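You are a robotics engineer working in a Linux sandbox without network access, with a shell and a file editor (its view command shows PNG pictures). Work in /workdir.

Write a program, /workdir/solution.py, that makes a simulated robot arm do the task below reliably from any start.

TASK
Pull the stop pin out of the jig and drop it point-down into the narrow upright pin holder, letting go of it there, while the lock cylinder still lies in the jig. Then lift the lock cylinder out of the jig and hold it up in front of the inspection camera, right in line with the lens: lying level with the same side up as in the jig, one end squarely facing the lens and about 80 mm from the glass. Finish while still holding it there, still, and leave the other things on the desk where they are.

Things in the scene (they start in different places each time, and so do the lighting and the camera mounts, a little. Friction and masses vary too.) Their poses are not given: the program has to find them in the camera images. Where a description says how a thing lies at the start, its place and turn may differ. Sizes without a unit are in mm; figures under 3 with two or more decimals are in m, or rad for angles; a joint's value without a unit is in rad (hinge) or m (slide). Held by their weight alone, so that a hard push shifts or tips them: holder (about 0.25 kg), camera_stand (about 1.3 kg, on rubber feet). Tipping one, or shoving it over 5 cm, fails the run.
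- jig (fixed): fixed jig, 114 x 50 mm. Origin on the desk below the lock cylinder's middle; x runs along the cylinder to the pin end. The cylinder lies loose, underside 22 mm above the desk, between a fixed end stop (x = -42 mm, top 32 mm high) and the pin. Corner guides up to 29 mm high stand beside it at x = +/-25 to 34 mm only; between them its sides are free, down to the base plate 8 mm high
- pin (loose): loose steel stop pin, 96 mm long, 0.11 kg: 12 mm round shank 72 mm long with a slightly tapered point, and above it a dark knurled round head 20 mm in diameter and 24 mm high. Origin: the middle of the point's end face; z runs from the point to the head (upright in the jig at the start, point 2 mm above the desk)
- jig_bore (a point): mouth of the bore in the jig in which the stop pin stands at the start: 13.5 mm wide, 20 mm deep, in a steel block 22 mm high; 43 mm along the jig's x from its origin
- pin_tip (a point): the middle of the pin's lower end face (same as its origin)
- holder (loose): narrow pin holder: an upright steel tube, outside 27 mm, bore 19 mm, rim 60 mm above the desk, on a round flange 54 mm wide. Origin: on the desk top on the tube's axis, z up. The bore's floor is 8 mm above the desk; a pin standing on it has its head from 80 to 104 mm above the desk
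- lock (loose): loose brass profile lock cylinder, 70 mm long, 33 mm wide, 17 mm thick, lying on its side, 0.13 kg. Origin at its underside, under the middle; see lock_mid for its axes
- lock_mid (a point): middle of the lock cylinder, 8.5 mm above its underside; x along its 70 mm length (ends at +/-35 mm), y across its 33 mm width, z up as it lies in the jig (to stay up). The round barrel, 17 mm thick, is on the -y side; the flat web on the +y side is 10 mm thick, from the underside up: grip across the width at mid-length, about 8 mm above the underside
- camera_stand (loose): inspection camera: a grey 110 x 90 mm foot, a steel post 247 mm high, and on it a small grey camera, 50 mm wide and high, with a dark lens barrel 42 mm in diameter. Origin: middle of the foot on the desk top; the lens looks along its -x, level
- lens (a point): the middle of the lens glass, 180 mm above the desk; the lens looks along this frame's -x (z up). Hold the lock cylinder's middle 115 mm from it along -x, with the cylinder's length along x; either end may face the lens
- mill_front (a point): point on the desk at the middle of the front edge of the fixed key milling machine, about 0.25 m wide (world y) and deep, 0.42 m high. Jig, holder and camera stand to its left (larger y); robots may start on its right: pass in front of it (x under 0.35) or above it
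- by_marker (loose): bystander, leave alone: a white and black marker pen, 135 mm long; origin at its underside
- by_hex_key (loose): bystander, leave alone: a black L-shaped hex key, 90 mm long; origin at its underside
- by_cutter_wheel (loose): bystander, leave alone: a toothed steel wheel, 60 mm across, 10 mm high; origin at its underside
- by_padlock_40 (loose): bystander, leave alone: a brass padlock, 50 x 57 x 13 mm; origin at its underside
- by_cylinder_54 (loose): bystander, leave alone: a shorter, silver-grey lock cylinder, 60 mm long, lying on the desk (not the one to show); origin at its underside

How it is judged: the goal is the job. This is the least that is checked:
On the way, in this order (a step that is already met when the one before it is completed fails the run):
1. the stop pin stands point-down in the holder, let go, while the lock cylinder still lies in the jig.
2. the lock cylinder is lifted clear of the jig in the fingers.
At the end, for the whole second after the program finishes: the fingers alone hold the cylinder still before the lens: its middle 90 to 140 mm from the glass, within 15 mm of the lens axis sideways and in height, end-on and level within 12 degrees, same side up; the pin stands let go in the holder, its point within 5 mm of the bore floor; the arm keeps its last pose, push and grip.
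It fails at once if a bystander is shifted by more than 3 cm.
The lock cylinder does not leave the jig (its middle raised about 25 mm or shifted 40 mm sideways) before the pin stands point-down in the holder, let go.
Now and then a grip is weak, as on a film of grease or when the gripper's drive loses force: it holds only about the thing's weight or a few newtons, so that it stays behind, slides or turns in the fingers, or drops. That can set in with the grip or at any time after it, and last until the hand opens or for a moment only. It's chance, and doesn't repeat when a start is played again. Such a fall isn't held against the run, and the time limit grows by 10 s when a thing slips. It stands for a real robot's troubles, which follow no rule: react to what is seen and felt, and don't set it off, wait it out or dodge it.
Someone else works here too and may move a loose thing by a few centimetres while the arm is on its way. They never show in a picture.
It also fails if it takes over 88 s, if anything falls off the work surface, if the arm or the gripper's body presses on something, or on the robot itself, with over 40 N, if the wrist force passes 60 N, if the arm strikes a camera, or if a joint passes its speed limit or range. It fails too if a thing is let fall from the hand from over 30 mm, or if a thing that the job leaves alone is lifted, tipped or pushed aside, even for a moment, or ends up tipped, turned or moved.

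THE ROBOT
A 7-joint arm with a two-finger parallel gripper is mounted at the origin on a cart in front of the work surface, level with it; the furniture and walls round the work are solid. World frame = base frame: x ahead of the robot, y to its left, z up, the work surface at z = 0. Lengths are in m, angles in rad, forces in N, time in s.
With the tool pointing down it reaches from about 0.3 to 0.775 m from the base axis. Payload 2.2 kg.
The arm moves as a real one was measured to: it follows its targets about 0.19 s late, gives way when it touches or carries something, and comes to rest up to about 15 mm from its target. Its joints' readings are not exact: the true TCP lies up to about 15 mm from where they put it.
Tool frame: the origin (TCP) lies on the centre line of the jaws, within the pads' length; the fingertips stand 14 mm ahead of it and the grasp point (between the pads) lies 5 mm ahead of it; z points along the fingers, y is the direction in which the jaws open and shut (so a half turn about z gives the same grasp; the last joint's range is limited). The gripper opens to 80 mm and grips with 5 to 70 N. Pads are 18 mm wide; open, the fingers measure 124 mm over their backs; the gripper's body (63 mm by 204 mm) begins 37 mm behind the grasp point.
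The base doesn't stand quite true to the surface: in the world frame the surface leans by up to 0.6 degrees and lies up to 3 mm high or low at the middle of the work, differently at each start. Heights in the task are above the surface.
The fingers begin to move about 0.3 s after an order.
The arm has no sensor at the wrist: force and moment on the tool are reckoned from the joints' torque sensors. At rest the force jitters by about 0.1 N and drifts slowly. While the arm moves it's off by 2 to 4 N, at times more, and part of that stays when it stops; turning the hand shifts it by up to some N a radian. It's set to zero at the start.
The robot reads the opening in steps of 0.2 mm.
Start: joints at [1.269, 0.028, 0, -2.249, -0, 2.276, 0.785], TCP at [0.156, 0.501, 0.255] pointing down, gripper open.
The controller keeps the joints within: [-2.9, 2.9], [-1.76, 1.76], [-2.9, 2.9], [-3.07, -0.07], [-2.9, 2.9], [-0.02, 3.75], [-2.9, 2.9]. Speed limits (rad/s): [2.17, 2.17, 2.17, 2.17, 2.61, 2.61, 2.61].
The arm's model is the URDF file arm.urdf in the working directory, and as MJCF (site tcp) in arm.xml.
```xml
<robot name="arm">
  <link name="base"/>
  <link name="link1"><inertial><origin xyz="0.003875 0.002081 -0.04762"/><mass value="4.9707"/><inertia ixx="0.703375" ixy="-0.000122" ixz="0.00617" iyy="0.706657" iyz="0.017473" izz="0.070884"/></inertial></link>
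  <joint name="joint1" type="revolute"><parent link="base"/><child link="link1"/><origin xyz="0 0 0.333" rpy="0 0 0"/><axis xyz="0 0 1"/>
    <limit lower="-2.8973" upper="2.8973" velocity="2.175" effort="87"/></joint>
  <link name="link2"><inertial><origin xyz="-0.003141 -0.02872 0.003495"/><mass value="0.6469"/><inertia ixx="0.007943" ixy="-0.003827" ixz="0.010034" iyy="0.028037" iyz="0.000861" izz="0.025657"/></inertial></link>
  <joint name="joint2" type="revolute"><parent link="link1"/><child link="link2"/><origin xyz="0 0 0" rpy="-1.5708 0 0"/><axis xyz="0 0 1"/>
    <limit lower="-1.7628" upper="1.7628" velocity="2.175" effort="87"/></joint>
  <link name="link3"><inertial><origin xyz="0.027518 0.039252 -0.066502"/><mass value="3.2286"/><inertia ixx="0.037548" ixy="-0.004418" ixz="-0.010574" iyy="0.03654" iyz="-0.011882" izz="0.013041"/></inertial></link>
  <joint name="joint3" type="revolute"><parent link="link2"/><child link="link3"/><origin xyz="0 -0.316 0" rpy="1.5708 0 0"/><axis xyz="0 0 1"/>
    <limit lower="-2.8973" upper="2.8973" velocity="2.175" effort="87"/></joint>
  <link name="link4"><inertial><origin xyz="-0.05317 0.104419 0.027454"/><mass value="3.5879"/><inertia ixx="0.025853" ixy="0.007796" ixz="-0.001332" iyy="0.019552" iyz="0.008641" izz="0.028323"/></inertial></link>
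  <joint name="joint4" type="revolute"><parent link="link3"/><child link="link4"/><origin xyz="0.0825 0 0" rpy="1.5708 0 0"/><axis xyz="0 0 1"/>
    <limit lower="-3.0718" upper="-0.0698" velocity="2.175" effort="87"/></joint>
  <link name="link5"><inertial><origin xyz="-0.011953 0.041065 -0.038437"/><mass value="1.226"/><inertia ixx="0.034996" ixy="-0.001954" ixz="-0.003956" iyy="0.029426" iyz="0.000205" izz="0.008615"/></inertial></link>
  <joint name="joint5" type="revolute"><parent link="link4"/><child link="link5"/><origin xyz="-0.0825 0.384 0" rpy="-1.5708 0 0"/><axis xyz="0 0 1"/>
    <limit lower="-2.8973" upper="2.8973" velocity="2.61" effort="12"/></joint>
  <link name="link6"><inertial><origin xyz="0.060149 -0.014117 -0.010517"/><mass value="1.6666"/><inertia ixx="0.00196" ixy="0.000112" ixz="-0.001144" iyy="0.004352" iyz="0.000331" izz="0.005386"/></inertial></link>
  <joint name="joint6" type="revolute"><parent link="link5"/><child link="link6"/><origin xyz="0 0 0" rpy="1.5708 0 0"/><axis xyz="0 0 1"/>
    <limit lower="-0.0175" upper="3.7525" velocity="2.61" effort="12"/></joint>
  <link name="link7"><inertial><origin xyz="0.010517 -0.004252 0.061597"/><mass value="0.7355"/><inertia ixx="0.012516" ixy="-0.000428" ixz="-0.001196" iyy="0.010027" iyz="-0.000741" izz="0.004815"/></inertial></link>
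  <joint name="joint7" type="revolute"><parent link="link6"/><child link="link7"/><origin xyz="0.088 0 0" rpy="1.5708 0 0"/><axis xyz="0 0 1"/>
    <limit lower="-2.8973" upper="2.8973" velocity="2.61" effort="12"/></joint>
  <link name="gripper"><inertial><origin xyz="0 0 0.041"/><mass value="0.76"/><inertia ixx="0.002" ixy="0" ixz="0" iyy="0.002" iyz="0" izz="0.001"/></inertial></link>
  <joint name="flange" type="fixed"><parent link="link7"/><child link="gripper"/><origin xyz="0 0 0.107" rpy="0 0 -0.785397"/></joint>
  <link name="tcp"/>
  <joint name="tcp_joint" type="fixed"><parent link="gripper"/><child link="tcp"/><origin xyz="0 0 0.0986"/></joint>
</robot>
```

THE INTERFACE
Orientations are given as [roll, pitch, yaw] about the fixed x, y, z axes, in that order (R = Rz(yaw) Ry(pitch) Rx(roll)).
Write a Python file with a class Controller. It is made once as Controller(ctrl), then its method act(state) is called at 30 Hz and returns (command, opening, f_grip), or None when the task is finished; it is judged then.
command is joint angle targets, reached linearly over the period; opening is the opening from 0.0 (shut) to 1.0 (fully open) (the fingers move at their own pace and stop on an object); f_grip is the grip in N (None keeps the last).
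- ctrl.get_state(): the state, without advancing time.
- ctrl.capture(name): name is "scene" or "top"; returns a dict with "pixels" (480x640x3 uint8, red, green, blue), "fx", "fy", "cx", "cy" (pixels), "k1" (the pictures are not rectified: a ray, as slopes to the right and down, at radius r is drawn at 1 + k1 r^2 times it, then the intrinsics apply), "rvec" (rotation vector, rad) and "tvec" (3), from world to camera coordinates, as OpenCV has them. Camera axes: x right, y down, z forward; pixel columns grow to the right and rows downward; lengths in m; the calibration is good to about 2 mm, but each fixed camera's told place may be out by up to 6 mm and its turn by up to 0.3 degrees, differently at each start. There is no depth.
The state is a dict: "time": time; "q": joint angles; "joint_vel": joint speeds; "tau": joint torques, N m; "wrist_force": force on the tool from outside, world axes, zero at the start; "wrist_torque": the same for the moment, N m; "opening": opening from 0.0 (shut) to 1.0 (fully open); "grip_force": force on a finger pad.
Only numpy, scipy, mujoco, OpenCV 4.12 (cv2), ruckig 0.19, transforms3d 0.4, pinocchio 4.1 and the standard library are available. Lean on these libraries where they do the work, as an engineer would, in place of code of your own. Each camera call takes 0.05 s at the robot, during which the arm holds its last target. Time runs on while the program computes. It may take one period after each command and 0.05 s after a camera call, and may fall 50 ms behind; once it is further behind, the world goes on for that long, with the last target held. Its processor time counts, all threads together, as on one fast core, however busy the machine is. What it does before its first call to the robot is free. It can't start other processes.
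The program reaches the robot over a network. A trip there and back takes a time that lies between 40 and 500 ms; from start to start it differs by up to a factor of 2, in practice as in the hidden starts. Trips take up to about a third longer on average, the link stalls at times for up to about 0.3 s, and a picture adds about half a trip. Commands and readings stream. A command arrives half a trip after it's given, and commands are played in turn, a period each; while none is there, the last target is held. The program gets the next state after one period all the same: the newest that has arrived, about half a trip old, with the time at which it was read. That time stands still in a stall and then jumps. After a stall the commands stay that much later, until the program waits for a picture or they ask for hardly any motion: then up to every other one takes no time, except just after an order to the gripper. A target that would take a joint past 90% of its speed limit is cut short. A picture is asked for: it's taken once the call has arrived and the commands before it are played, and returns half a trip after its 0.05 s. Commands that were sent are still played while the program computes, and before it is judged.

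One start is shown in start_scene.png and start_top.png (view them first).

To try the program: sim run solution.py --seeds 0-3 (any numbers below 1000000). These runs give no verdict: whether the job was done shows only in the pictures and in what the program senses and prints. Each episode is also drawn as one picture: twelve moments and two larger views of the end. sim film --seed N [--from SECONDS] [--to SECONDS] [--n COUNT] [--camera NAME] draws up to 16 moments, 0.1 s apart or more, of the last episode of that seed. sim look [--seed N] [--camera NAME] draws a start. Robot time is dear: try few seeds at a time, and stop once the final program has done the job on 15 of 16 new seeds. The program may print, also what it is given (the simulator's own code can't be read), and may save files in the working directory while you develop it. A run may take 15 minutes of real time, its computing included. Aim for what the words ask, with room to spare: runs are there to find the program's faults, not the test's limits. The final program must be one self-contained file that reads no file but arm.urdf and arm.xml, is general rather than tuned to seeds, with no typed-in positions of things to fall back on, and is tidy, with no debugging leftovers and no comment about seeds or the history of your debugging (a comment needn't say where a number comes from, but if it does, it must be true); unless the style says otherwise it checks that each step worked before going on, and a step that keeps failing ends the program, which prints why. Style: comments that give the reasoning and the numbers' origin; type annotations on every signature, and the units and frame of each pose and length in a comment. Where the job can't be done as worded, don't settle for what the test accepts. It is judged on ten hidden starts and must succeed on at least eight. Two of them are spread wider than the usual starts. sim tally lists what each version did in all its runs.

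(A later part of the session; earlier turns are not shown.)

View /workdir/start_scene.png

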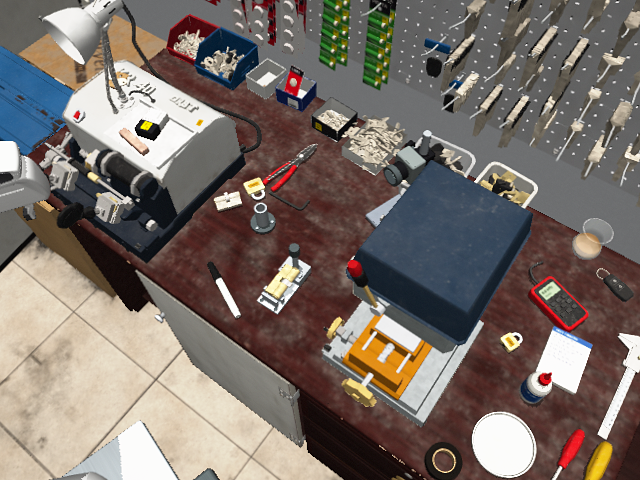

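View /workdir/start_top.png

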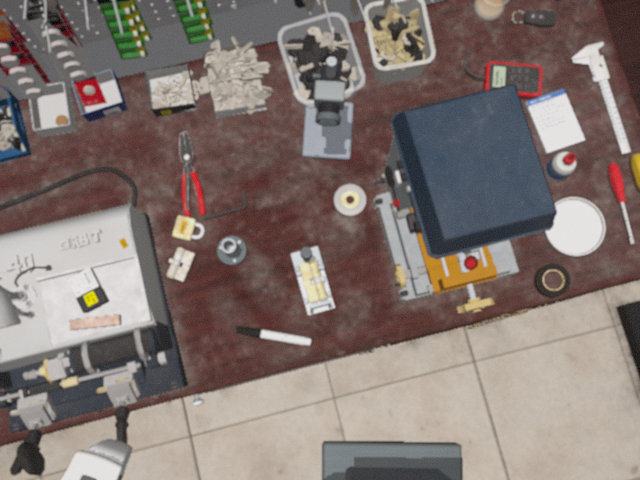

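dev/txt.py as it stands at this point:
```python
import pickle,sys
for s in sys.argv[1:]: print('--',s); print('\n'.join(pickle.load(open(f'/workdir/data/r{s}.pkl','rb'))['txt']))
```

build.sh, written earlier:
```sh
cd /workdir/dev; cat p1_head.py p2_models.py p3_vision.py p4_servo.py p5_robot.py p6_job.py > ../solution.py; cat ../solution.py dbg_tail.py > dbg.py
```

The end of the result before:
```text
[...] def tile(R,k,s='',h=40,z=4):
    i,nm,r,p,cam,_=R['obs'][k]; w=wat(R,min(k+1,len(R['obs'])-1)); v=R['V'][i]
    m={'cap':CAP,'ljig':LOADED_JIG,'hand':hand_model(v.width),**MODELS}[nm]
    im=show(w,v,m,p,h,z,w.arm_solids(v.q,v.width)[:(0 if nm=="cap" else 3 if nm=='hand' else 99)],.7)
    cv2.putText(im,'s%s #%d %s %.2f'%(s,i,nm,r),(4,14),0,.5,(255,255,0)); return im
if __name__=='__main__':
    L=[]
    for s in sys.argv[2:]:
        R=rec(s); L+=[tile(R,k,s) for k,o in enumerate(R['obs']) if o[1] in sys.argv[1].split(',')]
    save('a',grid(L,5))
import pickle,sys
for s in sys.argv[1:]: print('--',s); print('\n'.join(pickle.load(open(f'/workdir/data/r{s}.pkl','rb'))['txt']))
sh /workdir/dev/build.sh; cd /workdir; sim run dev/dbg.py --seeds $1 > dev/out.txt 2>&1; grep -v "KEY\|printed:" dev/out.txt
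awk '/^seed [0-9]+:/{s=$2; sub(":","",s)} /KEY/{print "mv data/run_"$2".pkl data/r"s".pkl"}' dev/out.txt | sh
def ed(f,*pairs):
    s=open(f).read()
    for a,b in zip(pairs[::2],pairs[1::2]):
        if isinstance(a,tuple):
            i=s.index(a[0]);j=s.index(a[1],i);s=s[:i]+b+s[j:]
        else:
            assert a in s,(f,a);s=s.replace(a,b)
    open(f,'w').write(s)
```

```bash
cd /workdir/dev && cat out.txt; cat vt.py build.sh; ls ../pics | tail -30; ls; python txt.py 20 | tail -50
```

View /workdir/pics/film_50_20.png

```text
seed 23: ran (40.59 s, 5.59 s of it while the program computed)
  peaks (forces smoothed over 0.04 s; joint_speed as a share of its limit): {'wrist_N': 2.77, 'joint_speed': 0.57}; upsets: ['holder was moved 27 mm at 3.3 s']
  printed:
    KEY 1729816
     13.3 s  the holder has moved by 26 mm
     20.1 s  the pin stands in the holder
    inject lock 30.0 [537.8 267.1 132.3]
     30.9 s  the lock slipped from the fingers
     36.4 s  the pin stands in the holder
     36.4 s  the lock has fallen to [594. 438.  30.] mm
    Giving up: the hand has no room or reach to grip the lock and show it
seed 24: ran (60.81 s, 8.39 s of it while the program computed)
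  peaks (forces smoothed over 0.04 s; joint_speed as a share of its limit): {'wrist_N': 14.04, 'joint_speed': 0.51}; upsets: ['holder was moved 35 mm at 5.0 s']
  printed:
    KEY 2285536
     13.4 s  the holder has moved by 35 mm
     20.6 s  the pin stands in the holder
    inject lock 29.1 [571.3 205.8 174.7]
     30.1 s  the grip has gone weak: setting the lock down to grip it again
     30.6 s  the lock slipped from the fingers
     33.8 s  the pin stands in the holder
     33.8 s  the lock has fallen to [561. 181.   9.] mm
     39.8 s  the hand landed on something on its way to the lock
     43.3 s  the pin stands in the holder
     43.3 s  the lock has fallen to [561. 181.   9.] mm
     53.0 s  poor grip on the lock: 15.1 mm, 42 N
     57.2 s  the pin stands in the holder
     57.2 s  the lock has fallen to [593. 441.  29.] mm
    Giving up: the hand has no room or reach to grip the lock and show it
seed 25: ran (35.83 s, 4.34 s of it while the program computed)
  peaks (forces smoothed over 0.04 s; joint_speed as a share of its limit): {'wrist_N': 3.37, 'joint_speed': 0.48}
  printed:
    KEY 1821244
     17.1 s  the pin stands in the holder
    inject lock 26.3 [580.1 203.7 171.2]
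     27.2 s  the lock slipped from the fingers
     32.8 s  the pin stands in the holder
     32.8 s  the lock has fallen to [522. 154.   9.] mm
    Giving up: the lock cylinder has landed upside down
seed 23 drawn, picture: /workdir/pics/film_53_23.png
seed 24 drawn, picture: /workdir/pics/film_53_24.png
seed 25 drawn, picture: /workdir/pics/film_53_25.png
3 run
import sys,time
from util import *
exec(open('p1_head.py').read()+open('p2_models.py').read()+open('p3_vision.py').read())
cv2.setNumThreads(1)
K=Kinematics()
def show(w,v,model,pose,h,z,bl=(),g=.8):
    _,px,_=w.edges(v,placed(model,pose),list(bl))
    if not len(px): return np.zeros((2*h*z,2*h*z,3),np.uint8)
    c=np.round((px.min(0)+px.max(0))/2).astype(int)
    im=cv2.copyMakeBorder(gam(v.image,g),300,300,300,300,cv2.BORDER_CONSTANT)[c[1]-h+300:c[1]+h+300,c[0]-h+300:c[0]+h+300]
    im=cv2.resize(im,None,fx=z,fy=z,interpolation=cv2.INTER_CUBIC)
    for p in px: cv2.circle(im,tuple(np.round((p-c+h+.5)*z-.5).astype(int).tolist()),1,(0,255,0),-1)
    return im
LOCKJ=frame((0,0,.0305));PINJ=frame((.043,0,.002))
FULL=MODELS['jig']+placed(MODELS['lock'],LOCKJ)+placed(MODELS['pin'],PINJ)
def start(d,pr=True):
    V=[View(n,d[n],d['state']) for n in('top','scene')]; w=World(K,V); out=[]
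    for n,model,lev,area,yaws in [('mill',MODELS['mill'],.361,[(.5,-.15),(.75,.1)],np.radians(np.arange(-10,40,2.))),('jig',FULL,.015,[(.33,.03),(.72,.48)],np.radians(np.arange(-180,180,5.))),('holder',MODELS['holder'],.006,[(.3,.03),(.75,.52)],np.zeros(1)),('stand',MODELS['stand'],.012,[(.55,.03),(.9,.48)],np.radians(np.arange(-60,61,4.)))]:
        t=time.process_time(); f=w.find(V[0],model,np.eye(4),lev,np.array(area),yaws); t1=time.process_time()
        w.put(n,f[0][1],(.008,.008,0,0,0,.04*(n!='holder')))
        sc=[w.observe(v,model,lambda x:w.pose(n,x),w.solids(n),.2) for v in (V if n!='mill' else V[:1])]
        p=w.pose(n); out.append('%s %.2f/%.2f %s (%.0f %.0f %.0f) %.2f+%.2fs'%(n,f[0][0],f[1][0],np.round(sc,2),p[0,3]*1e3,p[1,3]*1e3,np.degrees(heading(p[:,0])),t1-t,time.process_time()-t1))
    if pr: print(' | '.join(out))
    return w,V
if __name__=='__main__':
    L=[];M=[]
    for i in range(12):
        w,V=start(load(i))
        if i in (0,2,9):
            L+=[show(w,v,FULL,w.pose('jig'),40,5) for v in V]+[show(w,v,MODELS['holder'],w.pose('holder'),25,8) for v in V]
            M+=[np.vstack([show(w,v,MODELS['stand'],w.pose('stand'),70,4,w.solids('stand')) for v in V])]
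    save('a',grid(L,4));save('b',grid(M,3))
cd /workdir/dev; cat p1_head.py p2_models.py p3_vision.py p4_servo.py p5_robot.py p6_job.py > ../solution.py; cat ../solution.py dbg_tail.py > dbg.py
film_36_13.png
film_36_14.png
film_36_15.png
film_36_16.png
film_36_17.png
film_36_18.png
film_36_19.png
film_37_37.png
film_38_84.png
film_39_62.png
film_40_96.png
film_41_62.png
film_42_96.png
film_43_78.png
film_44_105.png
film_45_62.png
film_46_96.png
film_47_18.png
film_50_20.png
film_50_21.png
film_50_22.png
film_53_23.png
film_53_24.png
film_53_25.png
look_1.png
look_2.png
look_3.png
look_4.png
part_0_7.png
part_1_7.png
a.png
arm.xml
b.png
build.sh
capfit.py
capx.pkl
dbg.py
dbg_tail.py
ed.py
go.sh
goi.sh
grab.py
ident.py
inj.py
lk.pkl
lk.py
lk0.pkl
lk1.pkl
lk2.pkl
lk3.pkl
mc.py
mc0.txt
mc1.txt
mc2.py
mc2.txt
mc3.txt
out.txt
ov.py
p1_head.py
p2_models.py
p3_vision.py
p4_servo.py
p5_robot.py
p6_job.py
pl.py
probe.py
probe2.py
servo.npy
shp.py
st.py
t1.py
t2.py
t3.py
t4.py
touch.py
touch_tail.py
txt.py
util.py
vt.py
x.py
xt.py
 31.9 #17 scene lock 0.47 n=52 NO [575.9 302.3 178.6] d [0. 0. 0.] [0. 0. 0.]
   refit False [-0.  0.  0.] [-0. -0. -0.]
 35.7 #18 top cap 0.94 n=124 ok [524.5 283.5 395.4] d [-0.1  0.2 -0.1] [-0.  0.  0.]
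 35.8 #19 scene cap 0.86 n=109 ok [524.6 283.4 395.3] d [ 0.1 -0.1 -0. ] [-0.  0. -0.]
 35.8 #19 scene hand 0.70 n=48 ok [594.2 303.9 178.8] d [ 1.  -0.3  0.2] [-0.  -0.2 -0.1]
 35.7 #18 top stand 0.68 n=185 NO [744.8 267.    0. ] d [0. 0. 0.] [0. 0. 0.]
 35.7 #18 top stand 0.68 n=185 ok [744.5 266.7   0. ] d [-0.4 -0.4  0. ] [ 0.  0. -0.]
 35.8 #19 scene stand 0.70 n=179 NO [744.5 266.7   0. ] d [0. 0. 0.] [0. 0. 0.]
 35.8 #19 scene stand 0.70 n=179 ok [744.9 267.    0. ] d [0.4 0.4 0. ] [ 0.  0. -0.]
 35.8 ** taking a closer look at the lock in the fingers
 37.7 #20 scene cap 0.62 n=108 ok [571.8 396.7 385.7] d [ 1.2 -1.5 -1.4] [-0.   0.1 -0.1]
 37.7 #20 scene hand 0.00 n=0 NO [575.8 302.7 177.7] d [0. 0. 0.] [0. 0. 0.]
 37.7 #20 scene lock 0.47 n=69 NO [574.6 302.7 177.6] d [0. 0. 0.] [0. 0. 0.]
   refit False [-0.  0.  0.] [-0. -0. -0.]
 40.9 #21 top cap 0.93 n=124 ok [523.6 284.1 395. ] d [-0.5  0.9 -0. ] [-0.   0.   0.1]
 41.1 #22 scene cap 0.87 n=109 ok [523.7 284.2 395.6] d [0.1 0.1 0.5] [ 0.  -0.1  0. ]
 41.1 #22 scene hand 0.78 n=47 ok [593.9 305.7 179.4] d [ 0.8 -0.3  0.1] [-0.  -0.2 -0.1]
 40.9 #21 top stand 0.68 n=186 NO [744.8 267.2   0. ] d [0. 0. 0.] [0. 0. 0.]
 40.9 #21 top stand 0.70 n=186 ok [744.5 266.8   0. ] d [-0.3 -0.4  0. ] [ 0.  0. -0.]
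 41.1 #22 scene stand 0.70 n=179 NO [744.5 266.8   0. ] d [0. 0. 0.] [0. 0. 0.]
 41.1 #22 scene stand 0.70 n=179 ok [744.8 267.1   0. ] d [0.3 0.3 0. ] [ 0.  0. -0.]
 41.1 ** taking a closer look at the lock in the fingers
 43.1 #23 scene cap 0.60 n=108 NO [570.9 400.6 387.8] d [0. 0. 0.] [0. 0. 0.]
 43.1 #23 scene hand 0.00 n=0 NO [575.6 306.7 179.8] d [0. 0. 0.] [0. 0. 0.]
 43.1 #23 scene lock 0.43 n=70 NO [574.2 306.1 178.9] d [0. 0. 0.] [0. 0. 0.]
   refit False [-0.  0.  0.] [-0. -0. -0.]
 46.3 #24 top cap 0.93 n=124 ok [523.9 283.4 394.9] d [-0.1  0.2 -0.2] [-0.  0.  0.]
 46.5 #25 scene cap 0.88 n=109 ok [524.  283.4 395.2] d [ 0.1 -0.   0.2] [ 0. -0. -0.]
 46.5 #25 scene hand 0.71 n=48 ok [593.7 304.7 178.9] d [ 0.5 -0.2  0.1] [-0.  -0.1 -0. ]
 46.3 #24 top stand 0.68 n=186 NO [744.8 267.1   0. ] d [0. 0. 0.] [0. 0. 0.]
 46.3 #24 top stand 0.68 n=186 ok [744.6 266.8   0. ] d [-0.2 -0.3  0. ] [ 0.   0.  -0.1]
 46.5 #25 scene stand 0.70 n=179 NO [744.6 266.8   0. ] d [0. 0. 0.] [0. 0. 0.]
 46.5 #25 scene stand 0.70 n=179 ok [744.8 267.1   0. ] d [0.2 0.3 0. ] [ 0.  0. -0.]
 46.5 ** taking a closer look at the lock in the fingers
 48.4 #26 scene cap 0.59 n=108 NO [570.3 398.9 387.2] d [0. 0. 0.] [0. 0. 0.]
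 48.4 #26 scene hand 0.00 n=0 NO [574.8 304.9 179.2] d [0. 0. 0.] [0. 0. 0.]
 48.4 #26 scene lock 0.39 n=58 NO [572.4 304.8 178.3] d [0. 0. 0.] [0. 0. 0.]
   refit False [-0.  0.  0.] [-0. -0. -0.]
 51.6 #27 top cap 0.94 n=124 ok [524.2 283.6 394.9] d [-0.1  0.1 -0.2] [-0.1  0.1  0. ]
 51.7 #28 scene cap 0.87 n=109 ok [524.3 283.5 395.1] d [ 0.1 -0.   0.1] [ 0. -0. -0.]
 51.7 #28 scene hand 0.71 n=48 ok [593.7 304.7 178.7] d [ 0.4 -0.2  0.1] [-0.  -0.1 -0. ]
 51.6 #27 top stand 0.68 n=186 NO [744.7 267.1   0. ] d [0. 0. 0.] [0. 0. 0.]
 51.6 #27 top stand 0.69 n=186 ok [744.6 266.7   0. ] d [-0.2 -0.4  0. ] [ 0.  0. -0.]
 51.7 #28 scene stand 0.70 n=179 NO [744.6 266.7   0. ] d [0. 0. 0.] [0. 0. 0.]
 51.7 #28 scene stand 0.70 n=179 ok [744.7 267.1   0. ] d [0.2 0.4 0. ] [ 0.  0. -0.]
 51.7 ** taking a closer look at the lock in the fingers
 53.6 #29 scene cap 0.61 n=108 ok [570.6 398.  386.1] d [ 0.5 -0.6 -1. ] [-0.   0.1 -0. ]
 53.6 #29 scene hand 0.00 n=0 NO [574.8 304.  178.1] d [0. 0. 0.] [0. 0. 0.]
 53.6 #29 scene lock 0.39 n=59 NO [571.8 304.9 177.9] d [0. 0. 0.] [0. 0. 0.]
   refit False [-0.  0.  0.] [-0. -0. -0.]
```

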